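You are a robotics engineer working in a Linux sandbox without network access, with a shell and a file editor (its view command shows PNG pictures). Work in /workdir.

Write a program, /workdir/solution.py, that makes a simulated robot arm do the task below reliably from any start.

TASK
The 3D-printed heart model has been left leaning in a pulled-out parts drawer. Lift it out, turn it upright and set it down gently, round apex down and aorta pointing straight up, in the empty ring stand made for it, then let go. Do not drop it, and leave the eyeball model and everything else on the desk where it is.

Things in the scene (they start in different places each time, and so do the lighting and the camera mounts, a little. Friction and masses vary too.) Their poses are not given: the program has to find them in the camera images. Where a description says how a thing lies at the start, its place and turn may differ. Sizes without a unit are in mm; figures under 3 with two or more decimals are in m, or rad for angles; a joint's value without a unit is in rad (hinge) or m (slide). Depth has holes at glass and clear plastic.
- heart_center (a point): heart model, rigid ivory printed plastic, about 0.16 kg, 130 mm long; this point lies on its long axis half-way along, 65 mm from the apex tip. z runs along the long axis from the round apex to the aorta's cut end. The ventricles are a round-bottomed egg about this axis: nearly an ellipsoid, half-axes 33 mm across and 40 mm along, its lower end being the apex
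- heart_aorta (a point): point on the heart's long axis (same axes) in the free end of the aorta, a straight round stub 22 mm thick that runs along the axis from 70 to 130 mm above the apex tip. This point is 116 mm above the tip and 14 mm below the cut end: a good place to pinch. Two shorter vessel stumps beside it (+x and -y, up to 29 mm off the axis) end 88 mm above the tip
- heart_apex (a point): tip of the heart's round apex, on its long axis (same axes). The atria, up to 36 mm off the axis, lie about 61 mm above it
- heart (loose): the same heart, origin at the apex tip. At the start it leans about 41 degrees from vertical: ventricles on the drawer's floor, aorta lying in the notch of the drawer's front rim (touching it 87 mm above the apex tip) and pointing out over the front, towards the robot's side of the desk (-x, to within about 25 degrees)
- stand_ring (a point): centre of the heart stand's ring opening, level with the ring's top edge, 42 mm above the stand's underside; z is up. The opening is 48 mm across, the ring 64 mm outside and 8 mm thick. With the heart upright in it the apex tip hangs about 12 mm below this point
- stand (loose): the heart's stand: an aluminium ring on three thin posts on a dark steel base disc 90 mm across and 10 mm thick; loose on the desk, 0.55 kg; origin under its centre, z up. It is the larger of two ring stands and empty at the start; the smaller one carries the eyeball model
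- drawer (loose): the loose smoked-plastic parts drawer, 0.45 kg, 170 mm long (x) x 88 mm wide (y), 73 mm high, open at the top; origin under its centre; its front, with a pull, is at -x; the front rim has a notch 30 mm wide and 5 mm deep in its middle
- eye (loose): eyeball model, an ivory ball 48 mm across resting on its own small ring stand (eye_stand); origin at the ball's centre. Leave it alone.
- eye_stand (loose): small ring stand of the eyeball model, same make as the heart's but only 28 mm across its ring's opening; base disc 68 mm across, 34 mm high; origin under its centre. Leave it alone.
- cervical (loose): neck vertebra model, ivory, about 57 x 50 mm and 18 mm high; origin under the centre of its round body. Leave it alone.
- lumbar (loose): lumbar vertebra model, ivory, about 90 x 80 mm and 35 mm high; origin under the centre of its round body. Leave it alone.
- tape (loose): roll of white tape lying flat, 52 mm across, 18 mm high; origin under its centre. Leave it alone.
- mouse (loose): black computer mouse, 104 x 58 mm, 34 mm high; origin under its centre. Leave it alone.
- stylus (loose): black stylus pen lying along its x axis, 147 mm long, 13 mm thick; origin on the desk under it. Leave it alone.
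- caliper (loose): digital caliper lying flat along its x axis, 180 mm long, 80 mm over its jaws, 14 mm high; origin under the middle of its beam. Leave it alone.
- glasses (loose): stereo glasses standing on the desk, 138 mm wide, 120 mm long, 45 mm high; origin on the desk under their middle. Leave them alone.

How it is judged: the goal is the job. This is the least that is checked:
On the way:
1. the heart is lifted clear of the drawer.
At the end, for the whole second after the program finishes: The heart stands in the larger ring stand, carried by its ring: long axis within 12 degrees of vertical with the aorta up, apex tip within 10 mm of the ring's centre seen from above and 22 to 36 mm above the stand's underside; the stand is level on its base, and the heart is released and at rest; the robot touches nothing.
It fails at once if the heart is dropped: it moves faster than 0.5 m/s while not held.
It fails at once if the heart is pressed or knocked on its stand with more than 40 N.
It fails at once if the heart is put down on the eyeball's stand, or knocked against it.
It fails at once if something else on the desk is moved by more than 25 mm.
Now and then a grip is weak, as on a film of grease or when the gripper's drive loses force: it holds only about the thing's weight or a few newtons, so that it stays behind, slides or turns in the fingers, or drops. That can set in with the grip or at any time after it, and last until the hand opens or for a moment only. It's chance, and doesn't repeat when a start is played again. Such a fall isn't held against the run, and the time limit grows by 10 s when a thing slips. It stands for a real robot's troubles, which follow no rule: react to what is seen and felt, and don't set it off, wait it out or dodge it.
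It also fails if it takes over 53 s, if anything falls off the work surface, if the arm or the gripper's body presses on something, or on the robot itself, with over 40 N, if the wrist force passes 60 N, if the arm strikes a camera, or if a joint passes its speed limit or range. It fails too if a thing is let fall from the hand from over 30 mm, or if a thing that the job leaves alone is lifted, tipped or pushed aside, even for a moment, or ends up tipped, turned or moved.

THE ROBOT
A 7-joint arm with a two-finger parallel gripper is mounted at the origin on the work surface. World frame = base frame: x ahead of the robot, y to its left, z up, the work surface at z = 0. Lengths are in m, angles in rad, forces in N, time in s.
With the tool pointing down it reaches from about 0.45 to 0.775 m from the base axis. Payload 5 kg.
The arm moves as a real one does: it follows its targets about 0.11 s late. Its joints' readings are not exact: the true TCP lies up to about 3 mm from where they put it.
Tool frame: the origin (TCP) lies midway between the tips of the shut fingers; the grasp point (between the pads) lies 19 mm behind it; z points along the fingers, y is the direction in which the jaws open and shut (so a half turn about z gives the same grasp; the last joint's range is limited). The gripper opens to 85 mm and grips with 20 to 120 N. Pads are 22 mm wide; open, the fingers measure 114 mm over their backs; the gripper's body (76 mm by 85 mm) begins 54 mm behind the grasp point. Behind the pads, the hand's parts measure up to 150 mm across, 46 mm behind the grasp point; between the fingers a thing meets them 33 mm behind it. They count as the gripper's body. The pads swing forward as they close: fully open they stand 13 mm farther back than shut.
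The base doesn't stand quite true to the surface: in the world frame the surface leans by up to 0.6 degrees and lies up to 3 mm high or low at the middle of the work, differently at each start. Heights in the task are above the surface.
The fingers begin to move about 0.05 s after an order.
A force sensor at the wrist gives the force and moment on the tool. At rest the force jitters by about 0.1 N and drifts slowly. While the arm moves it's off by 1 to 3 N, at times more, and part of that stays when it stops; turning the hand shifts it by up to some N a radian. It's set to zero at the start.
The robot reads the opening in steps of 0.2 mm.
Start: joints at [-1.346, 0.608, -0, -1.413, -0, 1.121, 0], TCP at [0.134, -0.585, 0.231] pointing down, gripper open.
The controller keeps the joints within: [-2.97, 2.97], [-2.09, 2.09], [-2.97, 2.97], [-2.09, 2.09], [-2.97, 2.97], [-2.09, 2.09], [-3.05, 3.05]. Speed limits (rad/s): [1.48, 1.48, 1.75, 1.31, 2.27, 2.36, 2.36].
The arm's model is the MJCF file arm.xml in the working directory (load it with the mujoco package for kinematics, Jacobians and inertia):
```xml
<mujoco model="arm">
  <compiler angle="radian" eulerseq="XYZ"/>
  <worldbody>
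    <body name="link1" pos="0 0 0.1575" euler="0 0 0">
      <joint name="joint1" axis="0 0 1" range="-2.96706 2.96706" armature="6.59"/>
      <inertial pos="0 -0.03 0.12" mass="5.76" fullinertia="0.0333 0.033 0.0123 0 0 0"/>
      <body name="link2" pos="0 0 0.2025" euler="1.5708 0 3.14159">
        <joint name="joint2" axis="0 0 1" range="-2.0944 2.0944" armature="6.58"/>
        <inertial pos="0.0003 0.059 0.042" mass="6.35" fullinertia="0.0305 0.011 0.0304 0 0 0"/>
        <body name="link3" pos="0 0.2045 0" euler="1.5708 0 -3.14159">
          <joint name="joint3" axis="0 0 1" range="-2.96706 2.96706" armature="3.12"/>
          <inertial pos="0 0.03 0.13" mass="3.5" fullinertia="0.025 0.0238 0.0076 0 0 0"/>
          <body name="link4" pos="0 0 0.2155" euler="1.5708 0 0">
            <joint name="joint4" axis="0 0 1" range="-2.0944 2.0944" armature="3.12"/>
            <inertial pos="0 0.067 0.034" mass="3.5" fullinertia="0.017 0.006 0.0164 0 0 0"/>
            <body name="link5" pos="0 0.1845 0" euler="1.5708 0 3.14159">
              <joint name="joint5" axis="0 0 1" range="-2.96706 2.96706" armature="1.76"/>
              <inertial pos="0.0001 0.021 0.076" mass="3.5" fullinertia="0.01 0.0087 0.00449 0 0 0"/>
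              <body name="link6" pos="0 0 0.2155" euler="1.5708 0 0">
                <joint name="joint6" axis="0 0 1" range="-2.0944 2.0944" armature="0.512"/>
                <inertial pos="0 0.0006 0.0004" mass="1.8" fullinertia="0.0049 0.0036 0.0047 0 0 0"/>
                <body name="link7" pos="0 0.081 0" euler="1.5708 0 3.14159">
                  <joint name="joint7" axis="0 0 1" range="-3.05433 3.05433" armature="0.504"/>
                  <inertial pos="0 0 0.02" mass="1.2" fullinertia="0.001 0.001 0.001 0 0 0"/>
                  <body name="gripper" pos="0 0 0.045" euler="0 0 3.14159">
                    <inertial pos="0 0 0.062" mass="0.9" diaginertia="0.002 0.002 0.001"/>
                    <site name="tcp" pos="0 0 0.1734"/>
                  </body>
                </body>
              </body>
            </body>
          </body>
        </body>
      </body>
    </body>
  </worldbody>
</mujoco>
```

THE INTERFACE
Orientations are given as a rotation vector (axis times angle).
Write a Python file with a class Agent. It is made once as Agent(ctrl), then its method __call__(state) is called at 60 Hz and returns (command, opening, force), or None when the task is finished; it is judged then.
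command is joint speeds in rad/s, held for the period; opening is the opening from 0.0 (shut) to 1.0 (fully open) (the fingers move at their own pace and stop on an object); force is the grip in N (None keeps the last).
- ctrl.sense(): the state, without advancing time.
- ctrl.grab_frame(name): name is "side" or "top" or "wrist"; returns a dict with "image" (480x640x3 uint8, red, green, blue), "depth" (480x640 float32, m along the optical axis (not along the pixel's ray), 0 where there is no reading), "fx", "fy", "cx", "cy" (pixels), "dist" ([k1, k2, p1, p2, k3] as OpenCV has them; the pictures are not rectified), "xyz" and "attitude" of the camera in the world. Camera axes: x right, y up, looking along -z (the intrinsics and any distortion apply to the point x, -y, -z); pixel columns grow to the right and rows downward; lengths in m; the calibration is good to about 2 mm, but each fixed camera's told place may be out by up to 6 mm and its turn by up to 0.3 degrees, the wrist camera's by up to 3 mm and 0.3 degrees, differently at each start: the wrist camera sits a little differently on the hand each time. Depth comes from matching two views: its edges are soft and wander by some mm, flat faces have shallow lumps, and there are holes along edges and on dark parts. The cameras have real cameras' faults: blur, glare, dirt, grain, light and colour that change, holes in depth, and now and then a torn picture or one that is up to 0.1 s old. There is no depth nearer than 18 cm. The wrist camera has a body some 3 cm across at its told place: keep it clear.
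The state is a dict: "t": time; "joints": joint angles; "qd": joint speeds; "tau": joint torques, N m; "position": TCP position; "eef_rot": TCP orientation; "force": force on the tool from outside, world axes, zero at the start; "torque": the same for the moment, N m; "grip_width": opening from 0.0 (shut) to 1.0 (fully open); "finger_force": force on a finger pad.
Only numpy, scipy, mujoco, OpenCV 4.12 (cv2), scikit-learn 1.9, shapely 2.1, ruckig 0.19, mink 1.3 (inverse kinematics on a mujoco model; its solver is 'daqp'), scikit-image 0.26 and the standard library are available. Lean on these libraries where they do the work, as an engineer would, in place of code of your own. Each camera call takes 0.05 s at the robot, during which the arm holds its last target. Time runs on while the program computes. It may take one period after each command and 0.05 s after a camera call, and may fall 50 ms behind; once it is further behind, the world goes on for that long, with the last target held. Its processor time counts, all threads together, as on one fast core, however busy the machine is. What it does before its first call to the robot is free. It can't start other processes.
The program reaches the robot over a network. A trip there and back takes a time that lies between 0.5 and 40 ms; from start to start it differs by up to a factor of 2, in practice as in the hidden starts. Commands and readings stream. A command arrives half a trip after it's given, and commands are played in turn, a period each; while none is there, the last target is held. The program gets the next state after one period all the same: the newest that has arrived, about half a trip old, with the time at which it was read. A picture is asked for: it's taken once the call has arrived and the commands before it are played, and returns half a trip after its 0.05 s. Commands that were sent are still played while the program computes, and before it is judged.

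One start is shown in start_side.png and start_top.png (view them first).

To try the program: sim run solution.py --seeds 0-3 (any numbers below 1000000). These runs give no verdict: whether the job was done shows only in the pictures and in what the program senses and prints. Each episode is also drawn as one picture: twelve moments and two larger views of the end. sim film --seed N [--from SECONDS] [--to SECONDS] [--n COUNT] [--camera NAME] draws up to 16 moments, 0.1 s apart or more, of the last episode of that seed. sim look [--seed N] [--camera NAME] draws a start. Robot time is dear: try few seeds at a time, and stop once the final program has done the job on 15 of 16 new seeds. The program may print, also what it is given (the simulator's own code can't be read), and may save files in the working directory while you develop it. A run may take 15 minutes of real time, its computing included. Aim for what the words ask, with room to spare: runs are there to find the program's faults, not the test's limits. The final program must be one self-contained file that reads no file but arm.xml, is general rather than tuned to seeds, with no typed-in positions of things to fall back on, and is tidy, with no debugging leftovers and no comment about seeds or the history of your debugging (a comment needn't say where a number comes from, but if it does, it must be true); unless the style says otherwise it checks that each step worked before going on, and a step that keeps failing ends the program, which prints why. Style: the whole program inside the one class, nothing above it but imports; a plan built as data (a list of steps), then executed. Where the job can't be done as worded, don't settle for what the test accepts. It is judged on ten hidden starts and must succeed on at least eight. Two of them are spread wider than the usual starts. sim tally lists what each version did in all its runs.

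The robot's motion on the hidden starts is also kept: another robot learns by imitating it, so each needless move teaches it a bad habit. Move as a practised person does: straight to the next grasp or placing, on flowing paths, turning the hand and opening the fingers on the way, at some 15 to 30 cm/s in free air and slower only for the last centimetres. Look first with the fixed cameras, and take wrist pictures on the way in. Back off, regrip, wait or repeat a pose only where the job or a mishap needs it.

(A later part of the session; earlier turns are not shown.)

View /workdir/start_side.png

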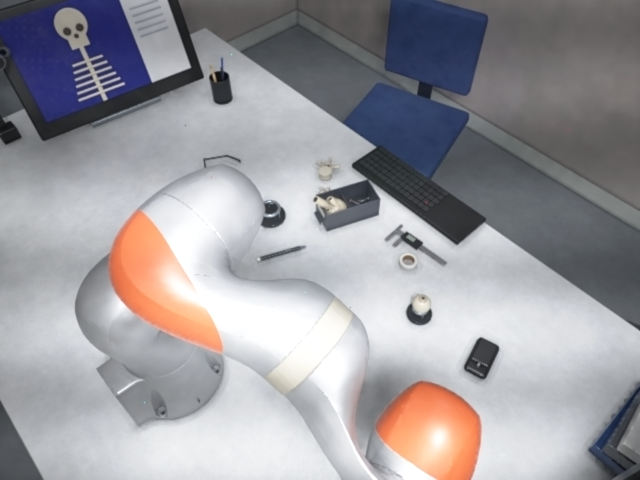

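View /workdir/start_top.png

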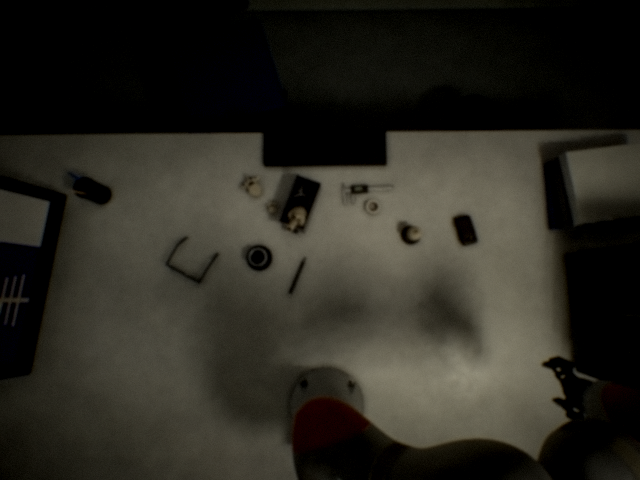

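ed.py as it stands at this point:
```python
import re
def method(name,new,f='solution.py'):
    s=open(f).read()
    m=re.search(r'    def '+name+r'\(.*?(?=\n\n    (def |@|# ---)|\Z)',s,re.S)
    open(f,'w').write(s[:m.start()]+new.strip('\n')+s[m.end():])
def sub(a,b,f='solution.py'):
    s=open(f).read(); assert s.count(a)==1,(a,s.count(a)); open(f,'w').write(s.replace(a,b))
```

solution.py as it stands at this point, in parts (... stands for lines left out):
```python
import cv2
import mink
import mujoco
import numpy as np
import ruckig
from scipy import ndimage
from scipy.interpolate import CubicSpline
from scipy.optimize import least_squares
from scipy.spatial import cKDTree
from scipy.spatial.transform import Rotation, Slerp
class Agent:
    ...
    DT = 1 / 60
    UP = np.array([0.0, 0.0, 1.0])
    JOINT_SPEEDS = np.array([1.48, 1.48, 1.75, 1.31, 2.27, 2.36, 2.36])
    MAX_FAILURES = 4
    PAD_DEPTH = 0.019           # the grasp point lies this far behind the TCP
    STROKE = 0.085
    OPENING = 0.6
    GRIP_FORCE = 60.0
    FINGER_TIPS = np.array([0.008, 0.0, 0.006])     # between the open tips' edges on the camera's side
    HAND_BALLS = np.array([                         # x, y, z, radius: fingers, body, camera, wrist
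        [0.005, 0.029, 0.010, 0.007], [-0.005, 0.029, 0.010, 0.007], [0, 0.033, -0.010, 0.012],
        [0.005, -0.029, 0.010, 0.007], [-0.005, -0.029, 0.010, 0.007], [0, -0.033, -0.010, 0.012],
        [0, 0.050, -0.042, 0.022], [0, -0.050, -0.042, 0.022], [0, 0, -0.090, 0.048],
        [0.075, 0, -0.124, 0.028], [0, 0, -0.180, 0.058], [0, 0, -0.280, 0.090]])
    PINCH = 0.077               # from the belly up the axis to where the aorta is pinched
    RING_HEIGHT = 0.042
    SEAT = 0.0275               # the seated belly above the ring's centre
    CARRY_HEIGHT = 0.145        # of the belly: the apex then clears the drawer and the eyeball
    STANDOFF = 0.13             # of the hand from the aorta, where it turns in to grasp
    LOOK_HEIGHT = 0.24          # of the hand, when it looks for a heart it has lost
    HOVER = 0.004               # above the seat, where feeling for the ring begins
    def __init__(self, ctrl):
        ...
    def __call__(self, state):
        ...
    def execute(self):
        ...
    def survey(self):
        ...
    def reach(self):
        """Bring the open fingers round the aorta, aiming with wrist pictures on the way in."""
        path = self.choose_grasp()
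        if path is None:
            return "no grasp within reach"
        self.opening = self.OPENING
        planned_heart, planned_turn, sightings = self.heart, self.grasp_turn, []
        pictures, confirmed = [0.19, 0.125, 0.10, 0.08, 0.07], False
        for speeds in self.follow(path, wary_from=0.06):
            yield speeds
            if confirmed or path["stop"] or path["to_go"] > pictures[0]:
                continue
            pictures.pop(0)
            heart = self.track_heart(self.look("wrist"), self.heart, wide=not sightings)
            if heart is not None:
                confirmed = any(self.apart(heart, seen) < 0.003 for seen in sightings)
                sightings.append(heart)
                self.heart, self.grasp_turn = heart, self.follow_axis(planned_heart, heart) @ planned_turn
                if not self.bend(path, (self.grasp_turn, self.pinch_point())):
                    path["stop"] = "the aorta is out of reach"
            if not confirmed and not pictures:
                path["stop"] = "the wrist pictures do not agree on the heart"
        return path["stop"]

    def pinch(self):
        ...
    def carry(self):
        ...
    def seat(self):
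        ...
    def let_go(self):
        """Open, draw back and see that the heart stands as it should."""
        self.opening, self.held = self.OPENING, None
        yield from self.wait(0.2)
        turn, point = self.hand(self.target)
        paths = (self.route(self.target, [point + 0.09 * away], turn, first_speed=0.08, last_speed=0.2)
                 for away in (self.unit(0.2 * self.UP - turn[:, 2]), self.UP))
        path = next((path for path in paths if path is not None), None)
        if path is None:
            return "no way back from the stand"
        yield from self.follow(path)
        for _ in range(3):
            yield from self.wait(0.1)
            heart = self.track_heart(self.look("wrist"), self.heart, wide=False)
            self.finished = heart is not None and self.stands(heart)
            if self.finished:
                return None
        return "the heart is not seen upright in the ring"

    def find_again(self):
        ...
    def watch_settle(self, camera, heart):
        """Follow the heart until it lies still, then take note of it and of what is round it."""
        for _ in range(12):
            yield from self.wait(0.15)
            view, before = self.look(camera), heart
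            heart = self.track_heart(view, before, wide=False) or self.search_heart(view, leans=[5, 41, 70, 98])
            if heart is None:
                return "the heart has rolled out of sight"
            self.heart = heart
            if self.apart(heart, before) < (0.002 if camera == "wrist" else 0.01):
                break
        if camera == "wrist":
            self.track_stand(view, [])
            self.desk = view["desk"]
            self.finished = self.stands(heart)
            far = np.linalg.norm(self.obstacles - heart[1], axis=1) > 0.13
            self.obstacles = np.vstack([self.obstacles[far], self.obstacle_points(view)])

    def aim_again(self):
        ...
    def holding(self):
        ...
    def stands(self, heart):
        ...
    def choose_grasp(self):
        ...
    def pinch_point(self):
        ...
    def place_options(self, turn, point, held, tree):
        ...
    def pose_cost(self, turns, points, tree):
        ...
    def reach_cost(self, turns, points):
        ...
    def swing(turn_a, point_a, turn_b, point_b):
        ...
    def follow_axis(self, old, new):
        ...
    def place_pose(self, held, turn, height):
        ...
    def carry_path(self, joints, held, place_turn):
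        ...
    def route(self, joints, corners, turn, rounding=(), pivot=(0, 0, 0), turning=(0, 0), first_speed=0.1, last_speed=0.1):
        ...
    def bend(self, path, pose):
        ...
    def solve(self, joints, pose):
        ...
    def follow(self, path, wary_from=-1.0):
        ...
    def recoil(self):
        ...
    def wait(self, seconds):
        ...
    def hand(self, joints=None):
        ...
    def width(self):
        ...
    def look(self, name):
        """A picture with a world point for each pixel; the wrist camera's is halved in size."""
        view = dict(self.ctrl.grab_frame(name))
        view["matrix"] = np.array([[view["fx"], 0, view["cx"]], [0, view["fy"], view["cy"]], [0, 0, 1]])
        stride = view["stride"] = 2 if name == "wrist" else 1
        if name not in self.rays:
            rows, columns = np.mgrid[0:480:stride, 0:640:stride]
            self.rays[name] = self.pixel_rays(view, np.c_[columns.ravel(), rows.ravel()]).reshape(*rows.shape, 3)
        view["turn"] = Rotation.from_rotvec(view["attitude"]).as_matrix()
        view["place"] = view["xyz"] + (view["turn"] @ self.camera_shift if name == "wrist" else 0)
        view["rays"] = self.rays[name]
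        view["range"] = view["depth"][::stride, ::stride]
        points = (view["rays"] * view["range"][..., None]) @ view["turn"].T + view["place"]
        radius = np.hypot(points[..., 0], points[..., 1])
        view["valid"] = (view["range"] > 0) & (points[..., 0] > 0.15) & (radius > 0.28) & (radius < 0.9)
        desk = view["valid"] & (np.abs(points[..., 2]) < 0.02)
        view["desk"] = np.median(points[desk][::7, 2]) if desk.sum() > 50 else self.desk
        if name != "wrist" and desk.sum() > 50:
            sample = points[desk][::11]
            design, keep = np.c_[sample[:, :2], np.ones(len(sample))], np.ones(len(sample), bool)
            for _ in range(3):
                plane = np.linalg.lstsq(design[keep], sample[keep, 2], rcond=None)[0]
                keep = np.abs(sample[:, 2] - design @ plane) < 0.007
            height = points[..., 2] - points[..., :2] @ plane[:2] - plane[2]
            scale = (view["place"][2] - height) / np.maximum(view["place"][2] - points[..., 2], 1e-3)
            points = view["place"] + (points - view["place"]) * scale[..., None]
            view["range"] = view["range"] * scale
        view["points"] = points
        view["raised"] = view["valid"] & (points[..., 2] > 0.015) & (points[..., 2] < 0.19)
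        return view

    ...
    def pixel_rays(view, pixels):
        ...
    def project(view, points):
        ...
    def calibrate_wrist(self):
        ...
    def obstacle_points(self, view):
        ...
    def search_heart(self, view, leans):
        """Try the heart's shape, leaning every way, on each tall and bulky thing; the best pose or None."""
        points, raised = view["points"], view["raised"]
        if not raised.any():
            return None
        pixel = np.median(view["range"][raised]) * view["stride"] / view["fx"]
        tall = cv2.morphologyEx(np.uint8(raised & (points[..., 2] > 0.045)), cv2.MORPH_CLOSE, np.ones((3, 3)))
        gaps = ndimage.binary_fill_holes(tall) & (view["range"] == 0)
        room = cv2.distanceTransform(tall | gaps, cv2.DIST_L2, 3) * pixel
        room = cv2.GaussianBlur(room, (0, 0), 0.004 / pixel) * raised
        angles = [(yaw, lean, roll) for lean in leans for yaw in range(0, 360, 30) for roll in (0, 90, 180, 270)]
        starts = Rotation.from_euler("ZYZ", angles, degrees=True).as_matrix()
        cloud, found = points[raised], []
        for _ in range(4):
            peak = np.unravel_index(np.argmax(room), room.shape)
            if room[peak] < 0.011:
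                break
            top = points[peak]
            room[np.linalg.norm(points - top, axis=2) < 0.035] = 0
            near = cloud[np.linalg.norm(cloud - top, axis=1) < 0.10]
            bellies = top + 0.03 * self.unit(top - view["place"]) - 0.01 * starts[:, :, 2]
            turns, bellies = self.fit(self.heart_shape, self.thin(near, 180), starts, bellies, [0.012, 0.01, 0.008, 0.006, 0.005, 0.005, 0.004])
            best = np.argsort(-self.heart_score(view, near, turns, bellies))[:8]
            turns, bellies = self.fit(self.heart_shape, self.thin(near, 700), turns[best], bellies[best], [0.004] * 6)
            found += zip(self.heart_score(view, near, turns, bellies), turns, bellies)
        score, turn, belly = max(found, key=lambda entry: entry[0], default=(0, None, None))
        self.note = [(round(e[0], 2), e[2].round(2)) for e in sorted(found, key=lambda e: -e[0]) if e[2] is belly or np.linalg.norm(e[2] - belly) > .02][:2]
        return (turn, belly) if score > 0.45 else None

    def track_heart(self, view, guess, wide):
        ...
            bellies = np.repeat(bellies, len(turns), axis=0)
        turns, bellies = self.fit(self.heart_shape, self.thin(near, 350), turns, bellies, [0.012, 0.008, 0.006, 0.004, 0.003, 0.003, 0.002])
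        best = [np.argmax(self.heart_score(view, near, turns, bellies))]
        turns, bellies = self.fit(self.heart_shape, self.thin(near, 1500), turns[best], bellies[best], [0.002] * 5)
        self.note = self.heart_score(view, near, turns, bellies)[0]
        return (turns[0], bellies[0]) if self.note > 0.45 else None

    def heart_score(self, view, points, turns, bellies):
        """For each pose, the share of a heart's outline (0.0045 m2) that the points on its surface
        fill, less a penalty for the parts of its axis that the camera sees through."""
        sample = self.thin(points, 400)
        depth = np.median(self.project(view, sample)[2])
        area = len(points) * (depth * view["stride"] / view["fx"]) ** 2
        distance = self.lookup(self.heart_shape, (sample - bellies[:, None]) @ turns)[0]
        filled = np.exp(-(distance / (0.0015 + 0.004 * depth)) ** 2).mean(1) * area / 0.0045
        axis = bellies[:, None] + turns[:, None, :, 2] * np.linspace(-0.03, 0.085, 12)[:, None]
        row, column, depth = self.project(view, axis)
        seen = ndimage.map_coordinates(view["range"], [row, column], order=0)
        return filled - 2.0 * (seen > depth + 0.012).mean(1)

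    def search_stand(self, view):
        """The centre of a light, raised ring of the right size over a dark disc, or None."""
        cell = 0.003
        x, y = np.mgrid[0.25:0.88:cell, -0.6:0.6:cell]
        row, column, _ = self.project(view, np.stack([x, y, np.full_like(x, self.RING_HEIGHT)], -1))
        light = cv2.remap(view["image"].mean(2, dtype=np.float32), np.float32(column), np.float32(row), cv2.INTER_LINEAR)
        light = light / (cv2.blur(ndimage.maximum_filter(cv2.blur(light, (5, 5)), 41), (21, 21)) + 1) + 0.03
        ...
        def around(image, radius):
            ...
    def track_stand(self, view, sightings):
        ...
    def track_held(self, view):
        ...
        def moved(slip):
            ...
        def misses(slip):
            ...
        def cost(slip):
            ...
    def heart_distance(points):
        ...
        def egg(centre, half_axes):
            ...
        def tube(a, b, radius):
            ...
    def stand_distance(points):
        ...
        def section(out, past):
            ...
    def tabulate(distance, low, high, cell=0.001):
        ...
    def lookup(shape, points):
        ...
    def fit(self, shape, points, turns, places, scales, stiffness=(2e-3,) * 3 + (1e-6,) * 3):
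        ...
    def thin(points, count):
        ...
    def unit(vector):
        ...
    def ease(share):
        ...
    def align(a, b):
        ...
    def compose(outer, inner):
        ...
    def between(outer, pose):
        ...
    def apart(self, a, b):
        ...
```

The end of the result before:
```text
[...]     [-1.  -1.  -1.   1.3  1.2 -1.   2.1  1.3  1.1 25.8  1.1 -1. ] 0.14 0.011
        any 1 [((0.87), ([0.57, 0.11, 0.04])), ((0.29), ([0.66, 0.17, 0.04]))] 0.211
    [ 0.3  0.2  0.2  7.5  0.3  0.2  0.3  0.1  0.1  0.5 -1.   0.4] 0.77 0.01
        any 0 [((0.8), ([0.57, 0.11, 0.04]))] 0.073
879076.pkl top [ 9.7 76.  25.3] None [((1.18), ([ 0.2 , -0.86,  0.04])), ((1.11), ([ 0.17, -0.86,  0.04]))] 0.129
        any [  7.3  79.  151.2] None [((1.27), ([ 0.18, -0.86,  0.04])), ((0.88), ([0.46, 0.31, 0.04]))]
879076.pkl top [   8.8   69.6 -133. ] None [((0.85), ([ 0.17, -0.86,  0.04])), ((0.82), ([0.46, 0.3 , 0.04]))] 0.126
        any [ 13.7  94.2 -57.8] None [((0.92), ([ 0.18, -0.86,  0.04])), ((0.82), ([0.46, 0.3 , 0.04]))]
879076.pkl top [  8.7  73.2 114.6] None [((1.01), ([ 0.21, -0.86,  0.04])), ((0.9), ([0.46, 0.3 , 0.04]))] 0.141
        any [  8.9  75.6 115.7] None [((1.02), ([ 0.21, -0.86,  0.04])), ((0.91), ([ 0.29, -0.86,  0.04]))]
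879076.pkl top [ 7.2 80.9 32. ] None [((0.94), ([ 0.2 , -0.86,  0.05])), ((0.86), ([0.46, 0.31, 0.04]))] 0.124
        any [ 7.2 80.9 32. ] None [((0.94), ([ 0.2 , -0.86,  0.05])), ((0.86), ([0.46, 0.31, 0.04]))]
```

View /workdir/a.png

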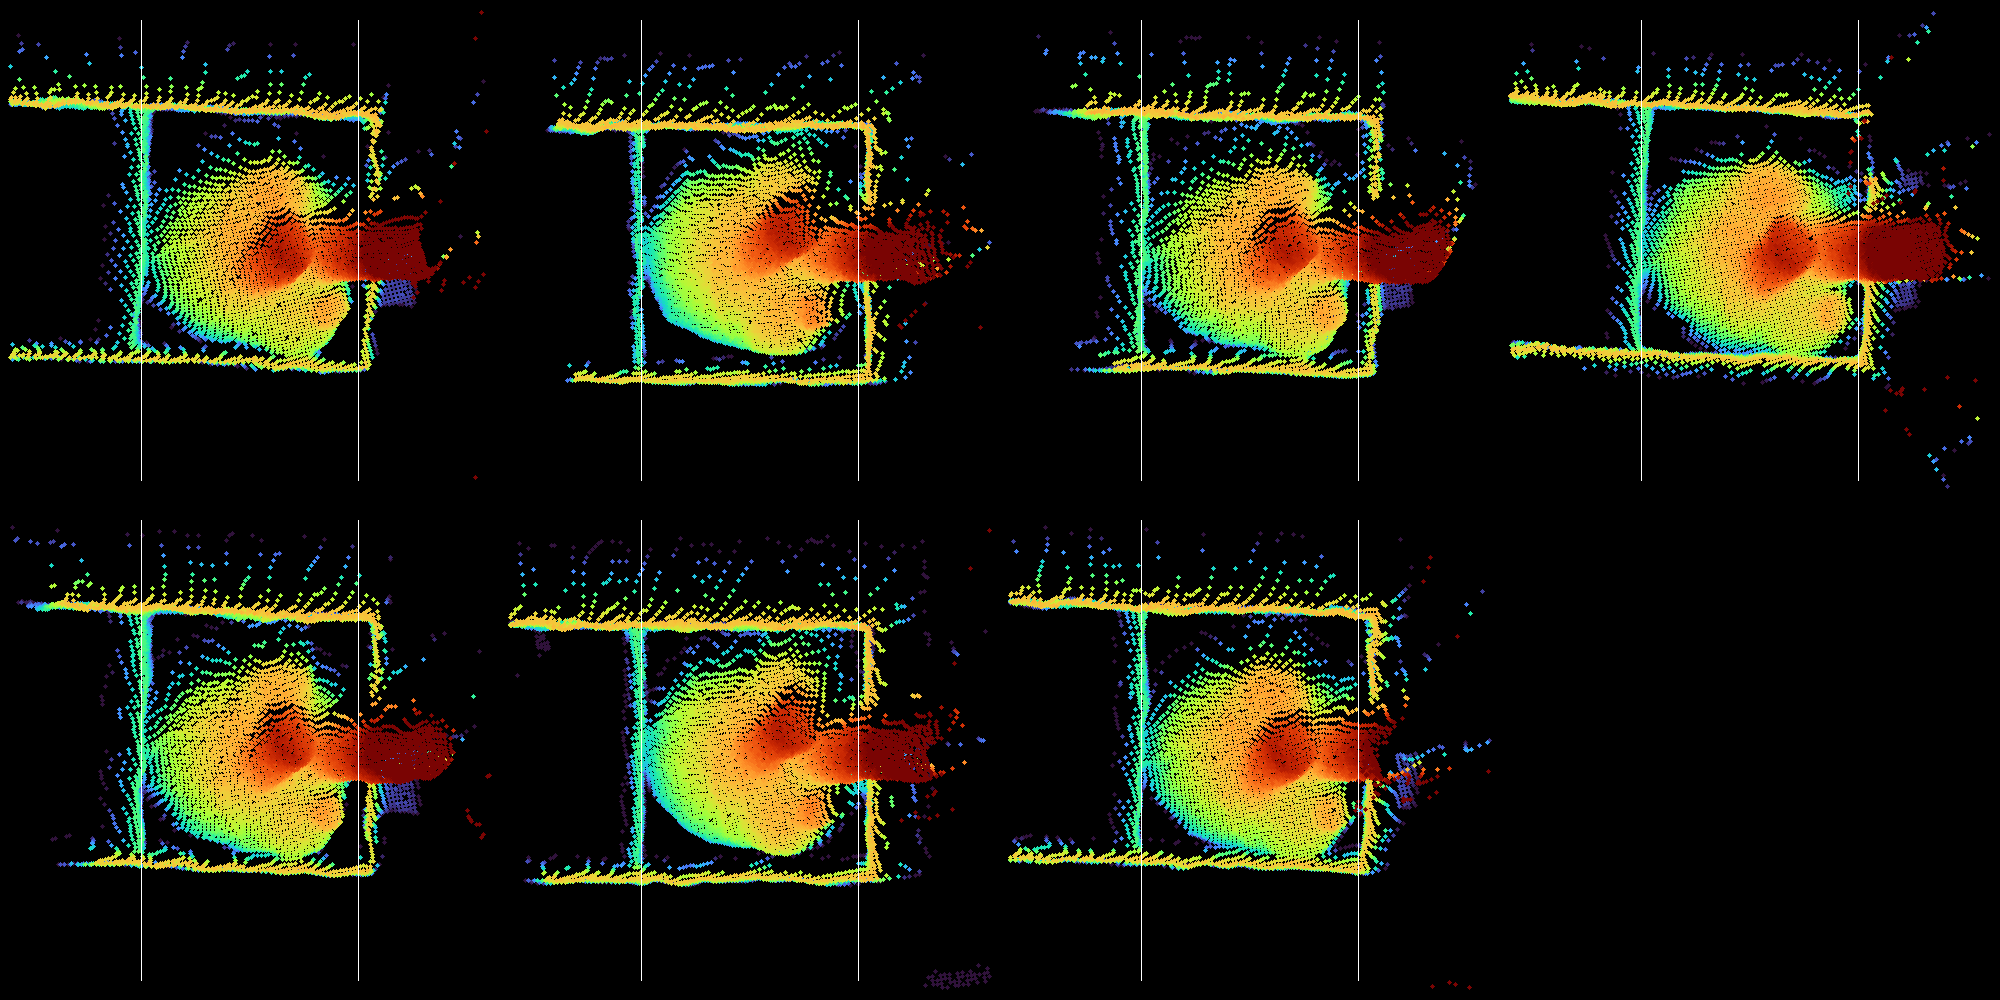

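```bash
cd /workdir; cat > e4.py <<'E'
from ed import *
sub("(points[..., 0] > 0.15) & (radius > 0.28) & (radius < 0.9)","(points[..., 0] > 0.2) & (radius > 0.28) & (radius < 0.86)")
method('track_heart','''
    def track_heart(self, view, guess):
        """The heart's pose near a guess, whose roll about the long axis may be wrong; or None."""
        near = view["points"][view["raised"]]
        near = near[self.lookup(self.heart_shape, (near - guess[1]) @ guess[0])[0] < 0.03]
        if len(near) < 100:
            return None
        rolls = guess[0] @ Rotation.from_euler("z", np.arange(0, 360, 60)[:, None], degrees=True).as_matrix()
        shifts = 0.013 * np.vstack([np.zeros(3), np.eye(3), -np.eye(3)])
        turns, bellies = np.repeat(rolls, len(shifts), axis=0), np.tile(guess[1] + shifts, (len(rolls), 1))
        for count, scales, keep in ((170, [0.01, 0.008, 0.006, 0.004, 0.003], 6), (400, [0.004, 0.003, 0.003, 0.002], 1), (1500, [0.002] * 4, 1)):
            turns, bellies = self.fit(self.heart_shape, self.thin(near, count), turns, bellies, scales)
            scores = self.heart_score(view, near, turns, bellies)
            best = np.argsort(-scores)[:keep]
            turns, bellies = turns[best], bellies[best]
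        self.note = scores[0]
        return (turns[0], bellies[0]) if scores[0] > 0.35 else None
''')
method('heart_score','''
    def heart_score(self, view, points, turns, bellies):
        """For each pose, the share of a heart's outline (0.0045 m2) filled by points on its surface,
        less penalties for points that just miss it and for the parts of its axis seen through."""
        sample = self.thin(points, 400)
        depth = np.median(self.project(view, sample)[2])
        area = len(points) * (depth * view["stride"] / view["fx"]) ** 2
        distance = self.lookup(self.heart_shape, (sample - bellies[:, None]) @ turns)[0]
        tolerance = 0.0015 + 0.004 * depth
        worth = 1.6 * np.exp(-(distance / tolerance) ** 2) - 0.6 * np.exp(-(distance / (tolerance + 0.008)) ** 2)
        axis = bellies[:, None] + turns[:, None, :, 2] * np.linspace(-0.03, 0.085, 12)[:, None]
        row, column, depth = self.project(view, axis)
        seen = ndimage.map_coordinates(view["range"], [row, column], order=0)
        return worth.mean(1) * area / 0.0045 - 2.0 * (seen > depth + 0.012).mean(1)
''')
sub("score > 0.45 else","score > 0.35 else")
s=open('solution.py').read().replace(', wide=False','').replace(', wide=not sightings','');open('solution.py','w').write(s)
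sub('g,True)','g)','t4.py')
E
python e4.py; OMP_NUM_THREADS=1 python t4.py | sed 's/np.float64//g;s/array//g'
```

```text
592460.pkl top [173.8  44.7 167.6] 18 [((0.62), ([0.61, 0.12, 0.04])), ((0.34), ([ 0.22, -0.84,  0.04]))] 0.135
        any [175.1  40.3 166.3] 15 [((0.61), ([0.61, 0.12, 0.03])), ((0.36), ([ 0.21, -0.85,  0.05]))]
    [0.7 0.7 0.7 0.7 0.8 0.8 0.8 0.7 0.6 0.8 0.7 0.8] 0.77 0.018
        any 1 [((0.76), ([0.61, 0.11, 0.04]))] 0.146
    [0.2 0.2 0.2 0.2 0.4 0.2 0.2 3.8 0.2 0.3 0.1 0.2] 0.72 0.017
        any 1 [((0.69), ([0.61, 0.11, 0.04]))] 0.076
592481.pkl top [ 150.1   42.  -174.3] 11 [((0.67), ([ 0.59, -0.28,  0.04])), ((0.27), ([0.56, 0.28, 0.03]))] 0.142
        any [ 150.1   42.  -174.3] 11 [((0.67), ([ 0.59, -0.28,  0.04])), ((0.27), ([0.56, 0.28, 0.03]))]
    [0.7 0.4 0.5 0.5 0.5 0.5 0.5 0.7 0.6 0.5 0.6 0.5] 0.84 0.017
        any 1 [((0.82), ([ 0.58, -0.28,  0.04]))] 0.078
    [0.2 0.3 0.2 0.1 0.1 0.4 0.2 0.1 0.3 0.2 0.2 0.4] 0.79 0.018
        any 0 [((0.82), ([ 0.58, -0.28,  0.04]))] 0.075
847766.pkl top [-158.3   43.   -90. ] 12 [((0.7), ([ 0.56, -0.03,  0.04])), ((0.09), ([ 0.59, -0.37,  0.03]))] 0.111
        any [-159.9   43.7  -92. ] 11 [((0.7), ([ 0.56, -0.03,  0.04])), ((0.09), ([ 0.59, -0.37,  0.03]))]
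    [0.4 0.5 0.4 0.5 0.5 0.4 0.5 0.3 0.5 0.6 0.6 0.5] 0.72 0.018
        any 1 [((0.73), ([ 0.56, -0.01,  0.04])), ((0.22), ([ 0.59, -0.36,  0.04]))] 0.269
    [0.1 0.2 0.2 0.1 0.  0.1 0.2 0.1 0.1 0.1 0.2 0.2] 0.72 0.016
        any 1 [((0.76), ([ 0.56, -0.01,  0.04]))] 0.071
847779.pkl top [ 172.5   46.9 -173.2] 12 [((0.78), ([0.44, 0.33, 0.04])), ((0.2), ([ 0.22, -0.85,  0.03]))] 0.132
        any [ 172.5   46.9 -173.2] 12 [((0.78), ([0.44, 0.33, 0.04])), ((0.37), ([ 0.22, -0.85,  0.03]))]
    [-1 -1 -1 -1 -1 -1 -1 -1 -1 -1 -1 -1] -0.16 0.017
        any None [] 0.004
    [0.4 0.6 0.5 0.5 0.6 0.5 0.5 0.4 0.5 0.7 0.5 0.4] 0.73 0.016
        any 0 [((0.74), ([0.43, 0.33, 0.04]))] 0.073
    [0.2 0.1 0.2 0.2 0.1 0.1 0.4 0.1 0.3 0.2 0.2 0.2] 0.76 0.017
        any 0 [((0.74), ([0.43, 0.33, 0.04]))] 0.075
847876.pkl top [164.7  43.2 172.3] 6 [((0.85), ([ 0.5 , -0.31,  0.04])), ((-0.06), ([0.56, 0.26, 0.03]))] 0.14
        any [164.7  43.2 172.3] 6 [((0.85), ([ 0.5 , -0.31,  0.04])), ((-0.07), ([0.57, 0.25, 0.03]))]
    [1.4 1.4 1.4 1.4 1.3 1.4 1.4 1.4 1.6 1.4 1.2 1.3] 0.74 0.018
        any 1 [((0.78), ([ 0.5 , -0.31,  0.04]))] 0.148
    [0.2 0.1 0.2 0.2 0.2 0.1 0.1 0.2 0.1 0.1 0.1 0.2] 0.75 0.017
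        any 1 [((0.76), ([ 0.5 , -0.31,  0.04]))] 0.072
847990.pkl top [-169.2   44.9 -171. ] 10 [((0.73), ([0.47, 0.23, 0.04])), ((-0.19), ([0.62, 0.01, 0.02]))] 0.131
        any [-169.2   44.9 -171. ] 10 [((0.73), ([0.47, 0.23, 0.04])), ((0.22), ([0.61, 0.01, 0.04]))]
    [1.1 1.1 1.  0.9 1.1 1.  1.  1.  1.1 1.  1.  1.1] 0.81 0.018
        any 1 [((0.84), ([0.47, 0.24, 0.04])), ((0.06), ([0.52, 0.32, 0.04]))] 0.279
    [0.1 0.3 0.2 0.1 0.3 0.2 0.4 0.3 0.1 0.2 0.2 0.1] 0.81 0.017
        any 1 [((0.8), ([0.47, 0.24, 0.04]))] 0.074
878852.pkl top [165.3  46.1 174.1] 8 [((0.8), ([0.58, 0.1 , 0.04])), ((0.1), ([0.54, 0.31, 0.04]))] 0.135
        any [166.5  46.  176.3] 8 [((0.81), ([0.58, 0.1 , 0.04])), ((-0.06), ([0.54, 0.31, 0.03]))]
    [-1.   1.1 -1.   1.2  1.1  1.4  1.1  1.2  1.3  2.8  1.1  1.2] 0.72 0.018
        any 1 [((0.71), ([0.57, 0.11, 0.04])), ((0.06), ([0.66, 0.17, 0.04]))] 0.217
    [0.2 0.2 0.2 0.2 0.3 0.1 0.3 0.1 0.3 0.2 0.2 0.2] 0.69 0.018
        any 0 [((0.66), ([0.57, 0.11, 0.04]))] 0.072
879076.pkl top [171.6  45.3 -88.8] None [((0.65), ([0.46, 0.31, 0.04])), ((0.28), ([0.47, 0.32, 0.03]))] 0.129
        any [172.6  45.9 -89.5] None [((0.66), ([0.46, 0.31, 0.04])), ((0.18), ([ 0.56, -0.28,  0.04]))]
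879076.pkl top [166.1  42.7 174.3] None [((0.66), ([0.46, 0.3 , 0.04])), ((0.22), ([ 0.56, -0.31,  0.04]))] 0.067
        any [166.1  42.7 174.3] None [((0.66), ([0.46, 0.3 , 0.04])), ((0.27), ([ 0.56, -0.31,  0.03]))]
879076.pkl top [166.9  45.2 178. ] None [((0.76), ([0.46, 0.3 , 0.04])), ((0.29), ([0.47, 0.32, 0.03]))] 0.102
        any [167.8  45.1 176.3] None [((0.76), ([0.46, 0.3 , 0.04])), ((0.09), ([ 0.55, -0.29,  0.03]))]
879076.pkl top [ 169.8   45.1 -177.8] None [((0.73), ([0.46, 0.31, 0.04])), ((0.34), ([0.44, 0.31, 0.05]))] 0.131
        any [ 169.    45.  -177.3] None [((0.74), ([0.46, 0.31, 0.04])), ((0.34), ([0.44, 0.31, 0.05]))]
```

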